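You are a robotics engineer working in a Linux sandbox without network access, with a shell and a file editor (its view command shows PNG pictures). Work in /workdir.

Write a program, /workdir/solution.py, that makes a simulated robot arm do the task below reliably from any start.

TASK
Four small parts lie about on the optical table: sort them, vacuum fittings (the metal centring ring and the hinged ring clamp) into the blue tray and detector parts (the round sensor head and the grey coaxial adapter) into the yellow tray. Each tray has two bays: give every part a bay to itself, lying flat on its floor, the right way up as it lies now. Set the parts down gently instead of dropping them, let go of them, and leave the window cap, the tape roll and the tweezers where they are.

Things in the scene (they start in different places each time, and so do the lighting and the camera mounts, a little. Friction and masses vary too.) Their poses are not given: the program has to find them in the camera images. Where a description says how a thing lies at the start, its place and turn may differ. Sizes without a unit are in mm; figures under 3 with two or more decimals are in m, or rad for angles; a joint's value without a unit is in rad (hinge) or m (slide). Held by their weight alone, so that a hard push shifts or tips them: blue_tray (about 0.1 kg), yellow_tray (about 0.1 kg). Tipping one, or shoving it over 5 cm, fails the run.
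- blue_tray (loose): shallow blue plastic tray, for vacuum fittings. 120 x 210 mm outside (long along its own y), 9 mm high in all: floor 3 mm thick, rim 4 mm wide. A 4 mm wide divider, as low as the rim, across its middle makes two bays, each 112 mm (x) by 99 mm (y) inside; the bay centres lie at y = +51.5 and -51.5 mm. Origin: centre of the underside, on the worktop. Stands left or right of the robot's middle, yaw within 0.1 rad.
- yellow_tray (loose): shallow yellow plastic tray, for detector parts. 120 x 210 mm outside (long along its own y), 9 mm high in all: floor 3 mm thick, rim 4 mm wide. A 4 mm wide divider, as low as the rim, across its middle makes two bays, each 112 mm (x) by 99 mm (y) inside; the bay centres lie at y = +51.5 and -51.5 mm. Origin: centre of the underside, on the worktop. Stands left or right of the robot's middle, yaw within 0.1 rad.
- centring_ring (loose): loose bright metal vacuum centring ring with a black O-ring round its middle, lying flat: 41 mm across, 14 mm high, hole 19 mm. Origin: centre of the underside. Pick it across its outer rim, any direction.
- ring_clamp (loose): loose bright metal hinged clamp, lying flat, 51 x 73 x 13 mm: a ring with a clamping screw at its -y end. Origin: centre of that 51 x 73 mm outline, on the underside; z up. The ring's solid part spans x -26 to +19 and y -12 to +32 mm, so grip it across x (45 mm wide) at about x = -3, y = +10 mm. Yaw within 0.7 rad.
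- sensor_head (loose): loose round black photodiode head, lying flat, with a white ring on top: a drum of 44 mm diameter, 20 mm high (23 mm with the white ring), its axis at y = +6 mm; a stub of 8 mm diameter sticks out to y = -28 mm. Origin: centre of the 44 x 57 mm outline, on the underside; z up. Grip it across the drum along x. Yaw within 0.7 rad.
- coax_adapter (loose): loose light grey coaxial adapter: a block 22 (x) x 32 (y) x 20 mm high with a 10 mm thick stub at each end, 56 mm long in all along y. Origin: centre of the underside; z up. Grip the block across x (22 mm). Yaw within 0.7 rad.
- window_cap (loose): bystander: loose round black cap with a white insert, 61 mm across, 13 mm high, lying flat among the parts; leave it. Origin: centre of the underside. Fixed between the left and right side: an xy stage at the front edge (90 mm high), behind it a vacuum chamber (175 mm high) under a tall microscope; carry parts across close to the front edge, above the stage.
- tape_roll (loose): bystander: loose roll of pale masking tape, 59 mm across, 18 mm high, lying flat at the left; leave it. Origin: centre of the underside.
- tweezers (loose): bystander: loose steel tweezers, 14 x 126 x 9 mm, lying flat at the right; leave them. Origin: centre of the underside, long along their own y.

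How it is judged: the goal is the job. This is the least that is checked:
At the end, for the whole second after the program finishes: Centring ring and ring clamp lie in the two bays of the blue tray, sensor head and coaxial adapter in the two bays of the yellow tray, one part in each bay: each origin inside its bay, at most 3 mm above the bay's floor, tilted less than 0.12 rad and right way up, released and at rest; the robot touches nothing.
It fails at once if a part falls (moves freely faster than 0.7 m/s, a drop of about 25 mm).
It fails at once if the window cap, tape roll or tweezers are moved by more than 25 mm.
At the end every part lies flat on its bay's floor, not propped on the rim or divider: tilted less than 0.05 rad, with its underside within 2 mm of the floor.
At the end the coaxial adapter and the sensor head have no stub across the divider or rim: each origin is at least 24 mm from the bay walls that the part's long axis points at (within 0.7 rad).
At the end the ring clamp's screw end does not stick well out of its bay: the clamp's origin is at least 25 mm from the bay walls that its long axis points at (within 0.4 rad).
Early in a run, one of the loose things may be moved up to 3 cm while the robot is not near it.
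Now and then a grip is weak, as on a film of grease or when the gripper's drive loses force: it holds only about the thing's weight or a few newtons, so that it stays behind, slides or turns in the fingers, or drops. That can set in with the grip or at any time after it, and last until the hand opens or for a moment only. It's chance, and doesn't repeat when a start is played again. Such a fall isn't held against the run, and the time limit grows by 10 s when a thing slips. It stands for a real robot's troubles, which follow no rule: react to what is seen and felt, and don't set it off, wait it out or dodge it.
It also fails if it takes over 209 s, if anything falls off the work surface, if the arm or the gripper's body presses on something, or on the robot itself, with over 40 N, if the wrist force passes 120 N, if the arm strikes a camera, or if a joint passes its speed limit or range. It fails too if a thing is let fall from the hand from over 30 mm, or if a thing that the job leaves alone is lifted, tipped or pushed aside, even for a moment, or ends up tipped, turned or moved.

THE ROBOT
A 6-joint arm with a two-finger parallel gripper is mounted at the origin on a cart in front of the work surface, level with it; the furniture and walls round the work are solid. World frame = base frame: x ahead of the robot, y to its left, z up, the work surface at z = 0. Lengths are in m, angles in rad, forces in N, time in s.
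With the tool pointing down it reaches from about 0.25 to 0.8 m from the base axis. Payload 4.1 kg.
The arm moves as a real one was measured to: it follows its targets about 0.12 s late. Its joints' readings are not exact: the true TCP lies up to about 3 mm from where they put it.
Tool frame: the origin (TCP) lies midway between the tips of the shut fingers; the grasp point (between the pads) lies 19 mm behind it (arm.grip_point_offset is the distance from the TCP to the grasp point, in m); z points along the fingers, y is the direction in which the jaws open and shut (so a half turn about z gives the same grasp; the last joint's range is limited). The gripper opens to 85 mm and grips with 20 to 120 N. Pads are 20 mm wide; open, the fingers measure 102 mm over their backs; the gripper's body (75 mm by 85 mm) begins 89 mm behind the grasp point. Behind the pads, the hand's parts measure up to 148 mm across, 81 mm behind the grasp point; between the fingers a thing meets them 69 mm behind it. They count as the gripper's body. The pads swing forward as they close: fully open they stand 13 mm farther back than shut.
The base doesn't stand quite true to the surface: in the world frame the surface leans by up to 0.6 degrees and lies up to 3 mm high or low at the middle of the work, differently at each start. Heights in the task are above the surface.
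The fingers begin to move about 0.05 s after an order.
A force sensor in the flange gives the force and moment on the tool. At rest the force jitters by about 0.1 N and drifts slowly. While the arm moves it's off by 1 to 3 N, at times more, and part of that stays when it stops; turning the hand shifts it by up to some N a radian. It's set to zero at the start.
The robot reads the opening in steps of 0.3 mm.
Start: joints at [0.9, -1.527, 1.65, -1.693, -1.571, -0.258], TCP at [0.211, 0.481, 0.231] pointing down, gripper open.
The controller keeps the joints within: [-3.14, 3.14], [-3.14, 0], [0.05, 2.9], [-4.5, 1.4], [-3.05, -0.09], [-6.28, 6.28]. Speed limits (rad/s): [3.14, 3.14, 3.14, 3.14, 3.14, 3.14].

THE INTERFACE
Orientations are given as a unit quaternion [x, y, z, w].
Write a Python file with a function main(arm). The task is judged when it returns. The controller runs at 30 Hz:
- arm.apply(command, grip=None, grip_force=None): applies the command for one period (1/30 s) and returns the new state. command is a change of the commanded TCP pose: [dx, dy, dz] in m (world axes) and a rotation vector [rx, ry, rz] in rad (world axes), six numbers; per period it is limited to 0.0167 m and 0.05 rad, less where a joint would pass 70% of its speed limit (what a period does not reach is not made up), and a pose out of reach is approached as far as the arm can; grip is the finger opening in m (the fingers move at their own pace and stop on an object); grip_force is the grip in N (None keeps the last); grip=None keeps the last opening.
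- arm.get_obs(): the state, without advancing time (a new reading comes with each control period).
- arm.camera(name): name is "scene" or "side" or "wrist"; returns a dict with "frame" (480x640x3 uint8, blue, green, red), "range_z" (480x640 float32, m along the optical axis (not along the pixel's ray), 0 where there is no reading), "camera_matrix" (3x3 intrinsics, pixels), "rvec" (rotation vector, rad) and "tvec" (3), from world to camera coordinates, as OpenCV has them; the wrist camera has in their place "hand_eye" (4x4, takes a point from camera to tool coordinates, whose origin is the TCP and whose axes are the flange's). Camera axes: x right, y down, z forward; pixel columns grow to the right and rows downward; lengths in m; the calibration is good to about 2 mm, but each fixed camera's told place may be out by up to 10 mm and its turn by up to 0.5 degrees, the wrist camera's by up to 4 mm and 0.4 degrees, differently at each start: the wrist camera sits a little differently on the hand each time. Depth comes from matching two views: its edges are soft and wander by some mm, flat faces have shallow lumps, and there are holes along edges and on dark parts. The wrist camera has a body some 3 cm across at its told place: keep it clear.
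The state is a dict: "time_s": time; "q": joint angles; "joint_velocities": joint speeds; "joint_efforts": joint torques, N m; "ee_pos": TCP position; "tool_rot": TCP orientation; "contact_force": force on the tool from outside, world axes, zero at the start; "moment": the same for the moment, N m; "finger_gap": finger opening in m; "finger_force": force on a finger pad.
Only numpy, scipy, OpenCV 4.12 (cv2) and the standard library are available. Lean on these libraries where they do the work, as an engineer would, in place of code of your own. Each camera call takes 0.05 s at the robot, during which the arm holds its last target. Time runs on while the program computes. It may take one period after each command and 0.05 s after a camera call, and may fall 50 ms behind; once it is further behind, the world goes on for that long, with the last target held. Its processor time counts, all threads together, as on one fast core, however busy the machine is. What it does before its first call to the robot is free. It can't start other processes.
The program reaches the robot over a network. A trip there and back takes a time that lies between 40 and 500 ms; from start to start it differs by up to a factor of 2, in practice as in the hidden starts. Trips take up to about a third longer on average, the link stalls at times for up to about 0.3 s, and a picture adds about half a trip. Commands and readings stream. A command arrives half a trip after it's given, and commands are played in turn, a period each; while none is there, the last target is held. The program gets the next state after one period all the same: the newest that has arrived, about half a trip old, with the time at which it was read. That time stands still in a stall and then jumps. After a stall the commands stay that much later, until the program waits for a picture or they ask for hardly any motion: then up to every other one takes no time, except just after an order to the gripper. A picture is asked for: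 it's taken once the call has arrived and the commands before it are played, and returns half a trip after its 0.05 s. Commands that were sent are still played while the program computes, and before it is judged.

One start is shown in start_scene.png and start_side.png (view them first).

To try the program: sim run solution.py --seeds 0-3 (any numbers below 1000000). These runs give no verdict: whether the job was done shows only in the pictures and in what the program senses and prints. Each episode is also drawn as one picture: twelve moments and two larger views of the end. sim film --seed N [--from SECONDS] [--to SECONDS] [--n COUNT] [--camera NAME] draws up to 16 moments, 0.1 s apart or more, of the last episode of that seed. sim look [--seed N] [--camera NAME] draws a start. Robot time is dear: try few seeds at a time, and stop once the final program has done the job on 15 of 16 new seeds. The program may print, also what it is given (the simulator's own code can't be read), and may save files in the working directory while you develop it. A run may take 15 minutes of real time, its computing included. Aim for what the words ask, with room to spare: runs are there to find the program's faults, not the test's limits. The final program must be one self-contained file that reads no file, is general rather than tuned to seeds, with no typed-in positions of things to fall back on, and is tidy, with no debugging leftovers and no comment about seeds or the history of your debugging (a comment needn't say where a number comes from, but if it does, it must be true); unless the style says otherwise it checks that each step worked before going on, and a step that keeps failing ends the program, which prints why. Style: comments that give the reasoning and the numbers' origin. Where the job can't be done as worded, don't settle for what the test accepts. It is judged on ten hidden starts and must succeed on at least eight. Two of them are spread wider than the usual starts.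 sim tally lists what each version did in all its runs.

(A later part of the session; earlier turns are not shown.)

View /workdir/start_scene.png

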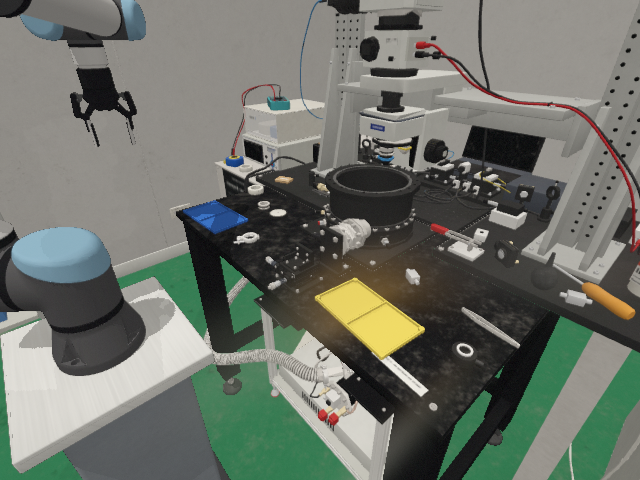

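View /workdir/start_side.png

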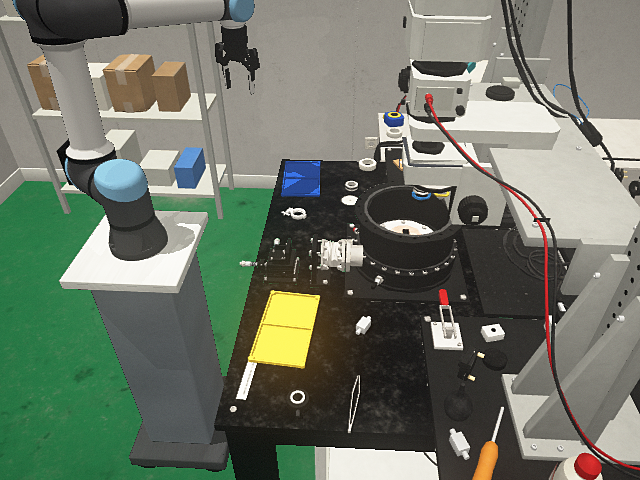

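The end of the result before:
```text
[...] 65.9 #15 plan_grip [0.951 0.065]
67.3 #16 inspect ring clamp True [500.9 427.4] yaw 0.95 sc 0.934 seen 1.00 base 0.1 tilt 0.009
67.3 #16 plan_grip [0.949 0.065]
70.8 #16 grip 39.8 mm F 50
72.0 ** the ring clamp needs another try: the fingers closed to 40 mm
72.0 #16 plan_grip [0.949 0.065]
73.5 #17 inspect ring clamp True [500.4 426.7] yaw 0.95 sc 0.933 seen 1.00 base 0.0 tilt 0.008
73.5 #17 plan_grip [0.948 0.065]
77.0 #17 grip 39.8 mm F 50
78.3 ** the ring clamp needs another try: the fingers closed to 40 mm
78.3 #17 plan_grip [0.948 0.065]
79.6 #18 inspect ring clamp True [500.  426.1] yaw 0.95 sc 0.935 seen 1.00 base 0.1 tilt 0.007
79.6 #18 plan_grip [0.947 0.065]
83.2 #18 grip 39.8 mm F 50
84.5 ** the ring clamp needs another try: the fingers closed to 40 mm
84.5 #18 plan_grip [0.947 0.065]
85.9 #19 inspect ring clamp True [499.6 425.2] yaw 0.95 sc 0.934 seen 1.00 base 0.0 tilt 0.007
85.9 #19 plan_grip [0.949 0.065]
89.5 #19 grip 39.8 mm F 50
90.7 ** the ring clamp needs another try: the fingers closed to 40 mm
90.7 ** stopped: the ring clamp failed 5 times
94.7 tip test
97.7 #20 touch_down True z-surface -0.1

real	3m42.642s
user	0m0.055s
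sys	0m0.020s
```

```bash
cd /workdir; cat > dev/held.py <<'E'
import sys,pickle;sys.path.insert(0,'/workdir')
import numpy as np, solution as S, cv2
d=pickle.load(open(sys.argv[1],'rb'));ims=[]
for i in map(int,sys.argv[2:]):
    s=d['shots'][i];v=S.View(s,s['obs'],d['corr']);xy=s['pose'][:2]
    m=S.Map(v.xy,v.height*1000,xy,0.06);im=cv2.applyColorMap(np.clip(m.image/70*255,0,255).astype(np.uint8),cv2.COLORMAP_TURBO);im[m.known==0]=0
    z=s['range_z'];dz=cv2.applyColorMap(np.clip((z-.12)/.14*255,0,255).astype(np.uint8),cv2.COLORMAP_TURBO);dz[z==0]=0
    ims.append(np.vstack([s['frame'][:,40:520],dz[100:,40:520],cv2.resize(im[::-1],(480,480),interpolation=0)]))
cv2.imwrite('pics/a.png',np.hstack(ims))
E
python3 dev/held.py data/r216540_1179.pkl 8 9 12 13
cat > dev/log.py <<'E'
import sys,pickle,numpy as np
np.set_printoptions(precision=1,suppress=True,linewidth=200)
L=pickle.load(open(sys.argv[1],'rb'))['log'];a,b=map(float,sys.argv[2:4]);k=int(sys.argv[4]) if len(sys.argv)>4 else 1
for r in L[(L[:,0]>a)&(L[:,0]<b)][::k]: print('%.2f cmd z %.1f'%(r[0],r[3]*1e3),r[5:8]*1e3,r[8:11],'gap %.1f F %.1f'%(r[11]*1e3,r[12]))
E
python3 dev/log.py data/r216540_1179.pkl 36 41 4;python3 dev/log.py data/r216540_1179.pkl 52 57.5 4; echo;python3 dev/log.py data/r216540_1179.pkl 18.5 21 3; python3 dev/log.py data/r216540_1179.pkl 25 30 4; echo;  python3 dev/log.py data/r216460_1180.pkl 43 46 2
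```

View /workdir/pics/a.png

```text
36.02 cmd z 4.1 [542.2 286.   15.8] [0.3 0.2 0.3] gap 63.9 F 0.0
36.15 cmd z 2.1 [542.2 286.   10.5] [ 0.1  0.4 -0.1] gap 63.9 F 0.0
36.30 cmd z 1.8 [542.1 286.    5.3] [0.  0.6 0.2] gap 63.9 F 0.0
36.43 cmd z 1.8 [542.1 286.    2.6] [ 0.5 -0.   0.1] gap 63.9 F 0.0
36.56 cmd z 1.8 [542.1 286.    1.9] [ 0.4  0.5 -0.2] gap 63.9 F 0.0
36.68 cmd z 1.8 [542.2 286.    1.8] [0.4 0.3 0.1] gap 57.6 F 0.0
36.83 cmd z 1.8 [542.2 286.    1.8] [0.4 0.1 0.1] gap 48.5 F 0.0
36.96 cmd z 1.8 [542.4 286.    2.1] [-3.3 -1.3 13.2] gap 41.4 F 34.6
37.09 cmd z 1.8 [542.6 286.1   2.5] [-0.5 -0.7  8.6] gap 40.3 F 50.9
37.23 cmd z 1.8 [542.6 286.1   2.5] [-0.8 -0.3  8.6] gap 40.3 F 50.9
37.37 cmd z 2.3 [542.6 286.1   2.5] [-0.5 -0.2  8.5] gap 40.3 F 50.9
37.50 cmd z 6.3 [542.6 286.1   2.5] [-0.5 -0.3  8.3] gap 40.3 F 50.9
37.63 cmd z 14.8 [542.5 286.1   2.6] [1.2 0.5 0.8] gap 40.3 F 50.3
37.76 cmd z 25.1 [542.  285.9   4.5] [ 0.8  0.2 -1.8] gap 40.3 F 50.5
37.90 cmd z 34.4 [542.  285.9  11.7] [ 0.5  0.7 -1.2] gap 40.3 F 50.5
38.02 cmd z 39.6 [542.1 286.   20.2] [ 0.4  0.4 -1.2] gap 40.3 F 50.5
38.16 cmd z 40.7 [542.2 286.   30.6] [ 0.1  0.7 -1.1] gap 40.3 F 50.5
38.30 cmd z 40.7 [542.2 286.   37.8] [ 0.8  0.  -0.9] gap 40.3 F 50.5
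38.74 cmd z 40.7 [542.1 286.   40.6] [ 0.5 -0.  -1.3] gap 40.3 F 50.5
38.88 cmd z 40.7 [542.1 286.   40.6] [ 0.8  0.1 -1.1] gap 40.3 F 50.5
39.02 cmd z 40.5 [542.1 286.   40.6] [ 0.6  0.1 -1.4] gap 40.3 F 50.5
39.15 cmd z 40.2 [541.7 286.   40.6] [ 0.8  0.3 -1. ] gap 40.3 F 50.5
39.27 cmd z 40.0 [538.1 286.   40.4] [ 1.3  0.4 -1. ] gap 40.3 F 50.5
39.42 cmd z 40.0 [523.8 286.2  40.1] [ 0.9  0.7 -1.3] gap 40.3 F 50.5
39.55 cmd z 40.0 [499.6 286.6  40. ] [ 1.3  0.8 -0.5] gap 40.3 F 50.5
39.68 cmd z 40.0 [471.7 287.2  40. ] [ 1.1  1.2 -0.9] gap 40.3 F 50.5
39.81 cmd z 40.0 [448.2 287.5  40. ] [ 0.8  2.2 -0.5] gap 40.3 F 50.5
39.85 cmd z 40.0 [442.1 287.6  40. ] [-0.4  1.4 -0.8] gap 40.3 F 50.5
40.41 cmd z 40.0 [427.7 287.7  39.9] [ 1.4  1.5 -0.8] gap 40.3 F 50.5
40.63 cmd z 40.0 [427.7 287.7  39.9] [ 1.4  1.7 -0.8] gap 40.3 F 50.5
40.76 cmd z 40.0 [427.7 287.7  39.9] [ 1.5  1.7 -0.9] gap 40.3 F 50.5
40.90 cmd z 40.0 [427.9 287.7  39.9] [ 1.6  1.8 -0.9] gap 40.3 F 50.5
52.03 cmd z 8.1 [430.  288.    8.6] [ 1.5  1.6 -0.4] gap 41.9 F 27.0
52.17 cmd z 7.8 [429.9 288.    8.4] [ 1.3  1.5 -0.7] gap 41.9 F 27.0
52.30 cmd z 7.6 [429.9 288.    8.1] [ 1.3  1.5 -0.8] gap 41.9 F 27.0
52.43 cmd z 7.3 [429.9 288.    7.8] [ 1.3  1.6 -0.5] gap 41.9 F 27.0
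52.57 cmd z 7.0 [430.  288.    7.6] [ 1.4  1.5 -0.5] gap 41.9 F 27.0
52.68 cmd z 6.8 [430.  288.    7.4] [ 1.1  1.4 -0.3] gap 41.9 F 27.0
52.83 cmd z 6.5 [429.9 288.    7.1] [ 1.4  1.5 -0.5] gap 41.9 F 27.0
52.97 cmd z 6.3 [429.9 288.    6.8] [ 1.2  1.7 -0.2] gap 41.9 F 27.0
53.10 cmd z 6.0 [429.9 288.    6.5] [ 1.2  1.5 -0.5] gap 41.9 F 27.0
53.21 cmd z 5.7 [429.9 288.    6.3] [ 1.2  1.9 -0.5] gap 41.9 F 27.0
53.36 cmd z 5.5 [429.9 288.    6. ] [ 1.2  1.6 -0.5] gap 41.9 F 27.0
53.50 cmd z 5.2 [430.  288.    5.7] [0.8 1.4 0.8] gap 41.9 F 27.1
53.62 cmd z 5.0 [430.1 288.1   5.6] [0.5 1.5 2.7] gap 41.9 F 27.3
53.76 cmd z 4.9 [430.1 288.1   5.4] [-0.3  1.6  3.4] gap 41.9 F 27.4
53.89 cmd z 4.7 [430.1 288.1   5.2] [-0.   1.4  3.6] gap 41.9 F 27.6
54.02 cmd z 4.5 [430.1 288.1   5.1] [-0.1  1.4  3.5] gap 41.9 F 27.7
54.17 cmd z 4.3 [430.1 288.1   4.9] [0.1 1.4 3.4] gap 41.9 F 27.9
54.29 cmd z 4.1 [430.1 288.1   4.7] [0.1 1.6 3.4] gap 41.9 F 28.0
54.43 cmd z 4.0 [430.1 288.1   4.5] [0.  1.6 3.5] gap 41.9 F 28.1
54.56 cmd z 3.8 [430.1 288.1   4.3] [-0.1  1.7  3.2] gap 41.9 F 28.2
54.70 cmd z 3.6 [430.1 288.1   4.1] [0.1 1.6 3.2] gap 41.9 F 28.4
54.83 cmd z 3.4 [430.1 288.1   4. ] [0.1 1.2 3.1] gap 41.9 F 28.5
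54.96 cmd z 3.2 [430.1 288.1   3.8] [0.2 1.6 3.2] gap 41.9 F 28.6
55.10 cmd z 3.0 [430.1 288.1   3.6] [0.1 1.8 3. ] gap 41.9 F 28.7
55.23 cmd z 2.9 [430.1 288.1   3.5] [-0.   1.8  3. ] gap 41.9 F 28.8
55.37 cmd z 2.7 [430.1 288.1   3.2] [0.1 1.9 3. ] gap 41.9 F 29.0
55.50 cmd z 2.5 [430.1 288.1   3.1] [0.1 2.  3.3] gap 41.9 F 29.1
55.62 cmd z 2.4 [430.1 288.1   2.9] [0.1 2.  3.4] gap 41.9 F 29.2
55.74 cmd z 2.2 [430.1 288.1   2.7] [0.2 2.  3.5] gap 41.9 F 29.3
55.90 cmd z 2.0 [430.1 288.1   2.6] [0.2 2.  4.3] gap 41.9 F 30.1
56.03 cmd z 1.9 [430.2 288.2   2.5] [0.1 1.6 6.8] gap 41.9 F 31.2
56.16 cmd z 1.9 [430.4 288.2   2.5] [-0.1  1.9  8.9] gap 41.9 F 32.3
56.30 cmd z 2.5 [430.4 288.2   2.5] [-0.1  1.9  9.6] gap 41.9 F 32.8
56.42 cmd z 2.5 [430.4 288.2   2.5] [0.5 1.9 8.8] gap 42.2 F 29.7
56.55 cmd z 2.5 [430.3 288.2   2.5] [ 1.2  1.6 -0.8] gap 43.5 F 6.7
56.70 cmd z 2.6 [430.  288.1   2.5] [1.4 1.8 0.1] gap 54.2 F 0.0
56.83 cmd z 4.7 [430.  288.1   2.5] [ 1.5  1.9 -0. ] gap 54.2 F 0.0
56.96 cmd z 12.1 [430.  288.1   2.6] [ 1.2  1.7 -0. ] gap 54.2 F 0.0
57.08 cmd z 22.9 [430.  288.    3.7] [ 1.3  1.7 -0.3] gap 54.2 F 0.0
57.23 cmd z 30.3 [429.9 288.   10. ] [ 1.   2.4 -1. ] gap 54.2 F 0.0
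57.36 cmd z 32.4 [430.  288.1  19.2] [1.6 2.2 0.3] gap 54.2 F 0.0

18.52 cmd z 4.7 [ 538.9 -413.6    4.8] [-1.3 -0.5  0.4] gap 40.6 F 0.0
18.62 cmd z 4.7 [ 538.9 -413.6    4.7] [-1.1 -0.3  0.2] gap 35.6 F 0.0
18.71 cmd z 4.7 [ 538.9 -413.6    4.7] [-1.4 -0.7  0.2] gap 30.4 F 0.0
18.81 cmd z 4.7 [ 538.9 -413.6    4.7] [-1.2 -0.6  0.2] gap 25.4 F 0.0
18.91 cmd z 4.7 [ 539.  -413.7    4.9] [-1.9  0.1 10. ] gap 19.9 F 29.8
19.02 cmd z 4.7 [ 539.1 -413.8    5.1] [-1.2 -0.7  3.9] gap 18.6 F 50.3
19.12 cmd z 4.7 [ 539.1 -413.8    5.1] [-1.4 -0.7  3.7] gap 18.6 F 50.3
19.22 cmd z 4.7 [ 539.  -413.7    4.9] [-1.2 -0.9  2.1] gap 20.7 F 19.1
19.32 cmd z 4.7 [ 539.  -413.7    4.9] [-1.1 -0.7  2.1] gap 20.7 F 19.1
19.41 cmd z 4.7 [ 539.  -413.7    4.9] [-1.1 -0.7  2.4] gap 20.7 F 20.9
19.52 cmd z 4.9 [ 539.  -413.7    4.9] [-1.3 -0.9  2.3] gap 20.4 F 22.5
19.62 cmd z 6.7 [ 539.  -413.7    4.9] [-1.4 -0.7  2.2] gap 20.4 F 22.5
19.72 cmd z 11.1 [ 539.  -413.7    4.9] [-1.3 -0.8  1.9] gap 20.4 F 22.5
19.82 cmd z 18.0 [ 538.9 -413.6    5.1] [-1.2 -0.9 -0.2] gap 20.4 F 22.6
19.92 cmd z 25.8 [ 538.8 -413.6    6.7] [-1.1 -0.8 -0.4] gap 20.4 F 22.6
20.02 cmd z 33.1 [ 538.8 -413.5   10.8] [-1.3 -0.5 -1.2] gap 20.4 F 22.6
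20.12 cmd z 38.5 [ 538.8 -413.6   17.2] [-1.3  0.  -0.9] gap 20.4 F 22.6
20.22 cmd z 41.0 [ 538.9 -413.6   24.7] [-1.6 -0.1 -0.6] gap 20.4 F 22.6
20.31 cmd z 41.6 [ 538.9 -413.7   31.4] [-1.  -0.3 -1.2] gap 20.4 F 22.6
20.42 cmd z 41.6 [ 539.  -413.7   37.5] [-0.7 -0.1 -0.8] gap 20.4 F 22.6
20.52 cmd z 41.6 [ 539.  -413.7   40.4] [-1.1 -0.5 -0.2] gap 20.4 F 22.6
20.95 cmd z 41.6 [ 538.9 -413.6   41.6] [-1.  -1.2 -0.3] gap 20.4 F 22.6
25.08 cmd z 40.0 [427.9 177.9  40. ] [ 1.8  1.6 -0.3] gap 20.4 F 22.6
25.22 cmd z 40.0 [427.9 177.9  40. ] [ 1.6  1.6 -0.5] gap 20.4 F 22.6
25.35 cmd z 40.0 [427.9 177.8  40. ] [ 1.5  1.2 -0.4] gap 20.4 F 22.6
25.48 cmd z 40.0 [428.1 177.7  40. ] [ 1.6  1.7 -0.3] gap 20.4 F 22.6
25.61 cmd z 40.0 [428.5 177.3  40. ] [ 1.5  1.7 -0.3] gap 20.4 F 22.6
25.74 cmd z 38.8 [428.9 177.   40. ] [ 1.7  1.5 -0.4] gap 20.4 F 22.6
25.88 cmd z 34.7 [429.  176.9  39.9] [ 1.7  1.7 -0.5] gap 20.4 F 22.6
26.01 cmd z 28.5 [429.1 176.9  39.1] [ 1.7  1.6 -0.2] gap 20.4 F 22.6
26.15 cmd z 21.9 [429.1 176.9  35.5] [ 1.   1.5 -0.4] gap 20.4 F 22.6
26.28 cmd z 15.6 [429.  176.9  29.7] [ 1.6  1.3 -0.3] gap 20.4 F 22.6
26.42 cmd z 11.6 [429.  176.9  23.3] [ 1.   1.2 -0.4] gap 20.4 F 22.6
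26.54 cmd z 10.4 [429.  176.9  17.4] [ 1.4  1.3 -0.8] gap 20.4 F 22.6
26.68 cmd z 10.3 [429.  176.9  12.5] [ 1.5  1.6 -0.1] gap 20.4 F 22.6
26.79 cmd z 10.3 [428.9 176.9  10.8] [ 1.4  1.5 -0.1] gap 20.4 F 22.6
26.94 cmd z 10.3 [429.  176.9  10.3] [ 1.3  1.5 -0.3] gap 20.4 F 22.6
27.07 cmd z 10.3 [429.  176.9  10.3] [ 1.5  1.7 -0.2] gap 20.4 F 22.6
27.22 cmd z 9.8 [429.  176.9  10.3] [ 1.5  1.3 -0.2] gap 20.4 F 22.6
27.34 cmd z 9.7 [429.  176.9  10.3] [1.6 1.6 0. ] gap 20.4 F 22.6
27.48 cmd z 9.4 [429.  176.9   9.9] [ 1.4  1.6 -0.1] gap 20.4 F 22.6
27.61 cmd z 9.1 [429.  176.9   9.7] [ 1.5  1.4 -0.2] gap 20.4 F 22.6
27.73 cmd z 9.0 [429.  176.9   9.5] [ 1.3  1.6 -0.3] gap 20.4 F 22.6
27.88 cmd z 8.6 [429.  176.9   9.2] [ 1.6  1.7 -0.1] gap 20.4 F 22.6
27.99 cmd z 8.4 [429.  176.9   9. ] [ 1.5  1.8 -0.1] gap 20.4 F 22.6
28.14 cmd z 8.2 [429.  176.9   8.7] [ 1.6  1.5 -0.1] gap 20.4 F 22.6
28.27 cmd z 7.9 [429.  176.9   8.5] [ 1.6  1.6 -0.2] gap 20.4 F 22.6
28.42 cmd z 7.7 [429.  176.9   8.2] [ 1.7  1.4 -0.3] gap 20.4 F 22.6
28.54 cmd z 7.4 [429.  176.9   8. ] [ 1.5  1.1 -0.2] gap 20.4 F 22.6
28.68 cmd z 7.2 [429.  176.9   7.7] [ 1.6  1.7 -0.5] gap 20.4 F 22.6
28.81 cmd z 6.9 [429.  176.9   7.5] [ 1.8  1.2 -0.4] gap 20.4 F 22.6
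28.94 cmd z 6.7 [429.1 176.9   7.3] [1.5 1.3 1.3] gap 20.4 F 22.7
29.07 cmd z 7.2 [429.1 176.9   7.1] [1.  1.5 2.7] gap 20.4 F 23.0
29.20 cmd z 7.2 [429.1 176.9   6.9] [1.1 1.7 2.6] gap 20.4 F 23.1
29.35 cmd z 7.2 [429.  176.9   7. ] [ 1.5  1.5 -0.1] gap 27.8 F 0.0
29.47 cmd z 7.3 [429.1 176.9   7.2] [ 1.6  1.7 -0.1] gap 34.6 F 0.0
29.61 cmd z 9.4 [429.  176.9   7.2] [1.6 1.7 0.2] gap 34.6 F 0.0
29.74 cmd z 16.8 [429.  176.9   7.3] [ 1.5  1.8 -0.2] gap 34.6 F 0.0
29.88 cmd z 27.6 [429.  176.9   8.8] [ 1.5  1.8 -0.6] gap 34.6 F 0.0

43.02 cmd z 0.4 [ 602.4 -351.4    4.1] [-0.5  1.5 -0.3] gap 65.0 F 0.0
43.08 cmd z 0.4 [ 602.4 -351.4    2.4] [-0.7  2.   0.6] gap 65.0 F 0.0
43.15 cmd z 0.4 [ 602.4 -351.4    1.3] [-0.6  2.   0.4] gap 65.0 F 0.0
43.22 cmd z 0.4 [ 602.4 -351.4    0.7] [-0.5  1.9 -0.2] gap 65.0 F 0.0
43.28 cmd z 0.4 [ 602.4 -351.4    0.5] [-0.8  1.6 -0. ] gap 65.0 F 0.0
43.35 cmd z 0.4 [ 602.4 -351.4    0.4] [-0.6  1.4 -0.1] gap 61.8 F 0.0
43.42 cmd z 0.4 [ 602.4 -351.4    0.4] [-0.6  1.9 -0.1] gap 57.9 F 0.0
43.48 cmd z 0.4 [ 602.4 -351.4    0.4] [-0.7  1.9 -0.3] gap 54.0 F 0.0
43.55 cmd z 0.4 [ 602.4 -351.4    0.4] [-0.5  1.7 -0.1] gap 49.8 F 0.0
43.62 cmd z 0.4 [ 602.4 -351.4    0.4] [-0.5  1.8  0.1] gap 45.9 F 0.0
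43.67 cmd z 0.4 [ 602.5 -351.5    0.5] [-2.4  3.3  8. ] gap 42.7 F 13.0
43.75 cmd z 0.4 [ 602.8 -351.7    1.1] [-0.7  2.   5.6] gap 39.6 F 50.0
43.80 cmd z 0.4 [ 602.8 -351.7    1.1] [-1.3  2.6  7.3] gap 39.6 F 50.3
43.80 cmd z 0.4 [ 602.8 -351.7    1.1] [-1.3  2.6  7.3] gap 39.6 F 50.3
43.80 cmd z 0.4 [ 602.8 -351.7    1.1] [-1.3  2.6  7.3] gap 39.6 F 50.3
44.02 cmd z 0.4 [ 602.4 -351.5    0.4] [-0.4  1.6  0. ] gap 44.0 F 0.9
44.08 cmd z 0.4 [ 602.4 -351.5    0.4] [-0.3  1.9 -0.1] gap 44.0 F 1.3
44.15 cmd z 0.4 [ 602.4 -351.5    0.4] [-0.7  1.7  0.4] gap 44.0 F 1.7
44.21 cmd z 0.4 [ 602.4 -351.5    0.4] [-0.4  1.6 -0.1] gap 44.0 F 1.7
44.28 cmd z 0.6 [ 602.4 -351.5    0.4] [-0.5  1.8  0.1] gap 44.0 F 1.7
44.35 cmd z 1.5 [ 602.4 -351.5    0.4] [-0.4  1.7  0. ] gap 44.0 F 1.7
44.42 cmd z 3.4 [ 602.4 -351.5    0.4] [-0.4  1.8 -0.1] gap 44.0 F 1.7
44.48 cmd z 6.7 [ 602.4 -351.5    0.4] [-0.5  1.9  0.1] gap 44.0 F 1.7
44.55 cmd z 11.0 [ 602.4 -351.5    0.4] [-0.5  1.8 -0.3] gap 44.0 F 1.8
44.62 cmd z 16.0 [ 602.4 -351.4    0.7] [-0.5  1.9 -0.3] gap 44.0 F 1.7
44.68 cmd z 21.2 [ 602.4 -351.4    1.5] [-0.3  1.9 -0.5] gap 44.0 F 1.7
44.74 cmd z 26.4 [ 602.3 -351.4    3.1] [-0.9  2.2 -0.7] gap 44.0 F 1.7
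44.82 cmd z 31.1 [ 602.3 -351.4    6.4] [-0.9  2.1 -0.4] gap 43.5 F 1.7
44.89 cmd z 34.9 [ 602.4 -351.4   11.1] [-1.2  1.9 -0. ] gap 34.8 F 0.0
44.95 cmd z 37.5 [ 602.4 -351.4   15.2] [-0.7  1.4 -0.4] gap 21.0 F 0.0
45.02 cmd z 38.9 [ 602.4 -351.4   20.2] [-1.2  2.  -0.5] gap 4.7 F 0.0
45.08 cmd z 39.4 [ 602.4 -351.5   24.7] [-0.5  2.3 -0.3] gap 0.0 F 0.0
45.13 cmd z 39.5 [ 602.5 -351.5   28.9] [-0.4  2.3 -0. ] gap 0.0 F 0.0
45.22 cmd z 39.5 [ 602.5 -351.5   33.9] [-1.2  1.8  0.2] gap 0.0 F 0.0
45.28 cmd z 39.5 [ 602.5 -351.5   36.7] [-0.8  1.8  0.1] gap 0.0 F 0.0
45.34 cmd z 39.5 [ 602.5 -351.5   38.2] [-0.9  1.9  0.2] gap 0.0 F 0.0
45.73 cmd z 39.5 [ 602.4 -351.4   39.5] [-0.5  1.9 -0.6] gap 0.0 F 0.0
45.80 cmd z 39.5 [ 602.4 -351.4   39.5] [-0.5  1.7 -0.6] gap 0.0 F 0.0
45.86 cmd z 39.5 [ 602.4 -351.4   39.5] [-0.4  2.  -0.5] gap 0.0 F 0.0
45.92 cmd z 39.6 [ 602.4 -351.4   39.5] [-0.5  1.9 -0.6] gap 7.1 F 0.0
45.99 cmd z 39.8 [ 602.4 -351.4   39.5] [-0.3  1.9 -0.3] gap 17.3 F 0.0
```

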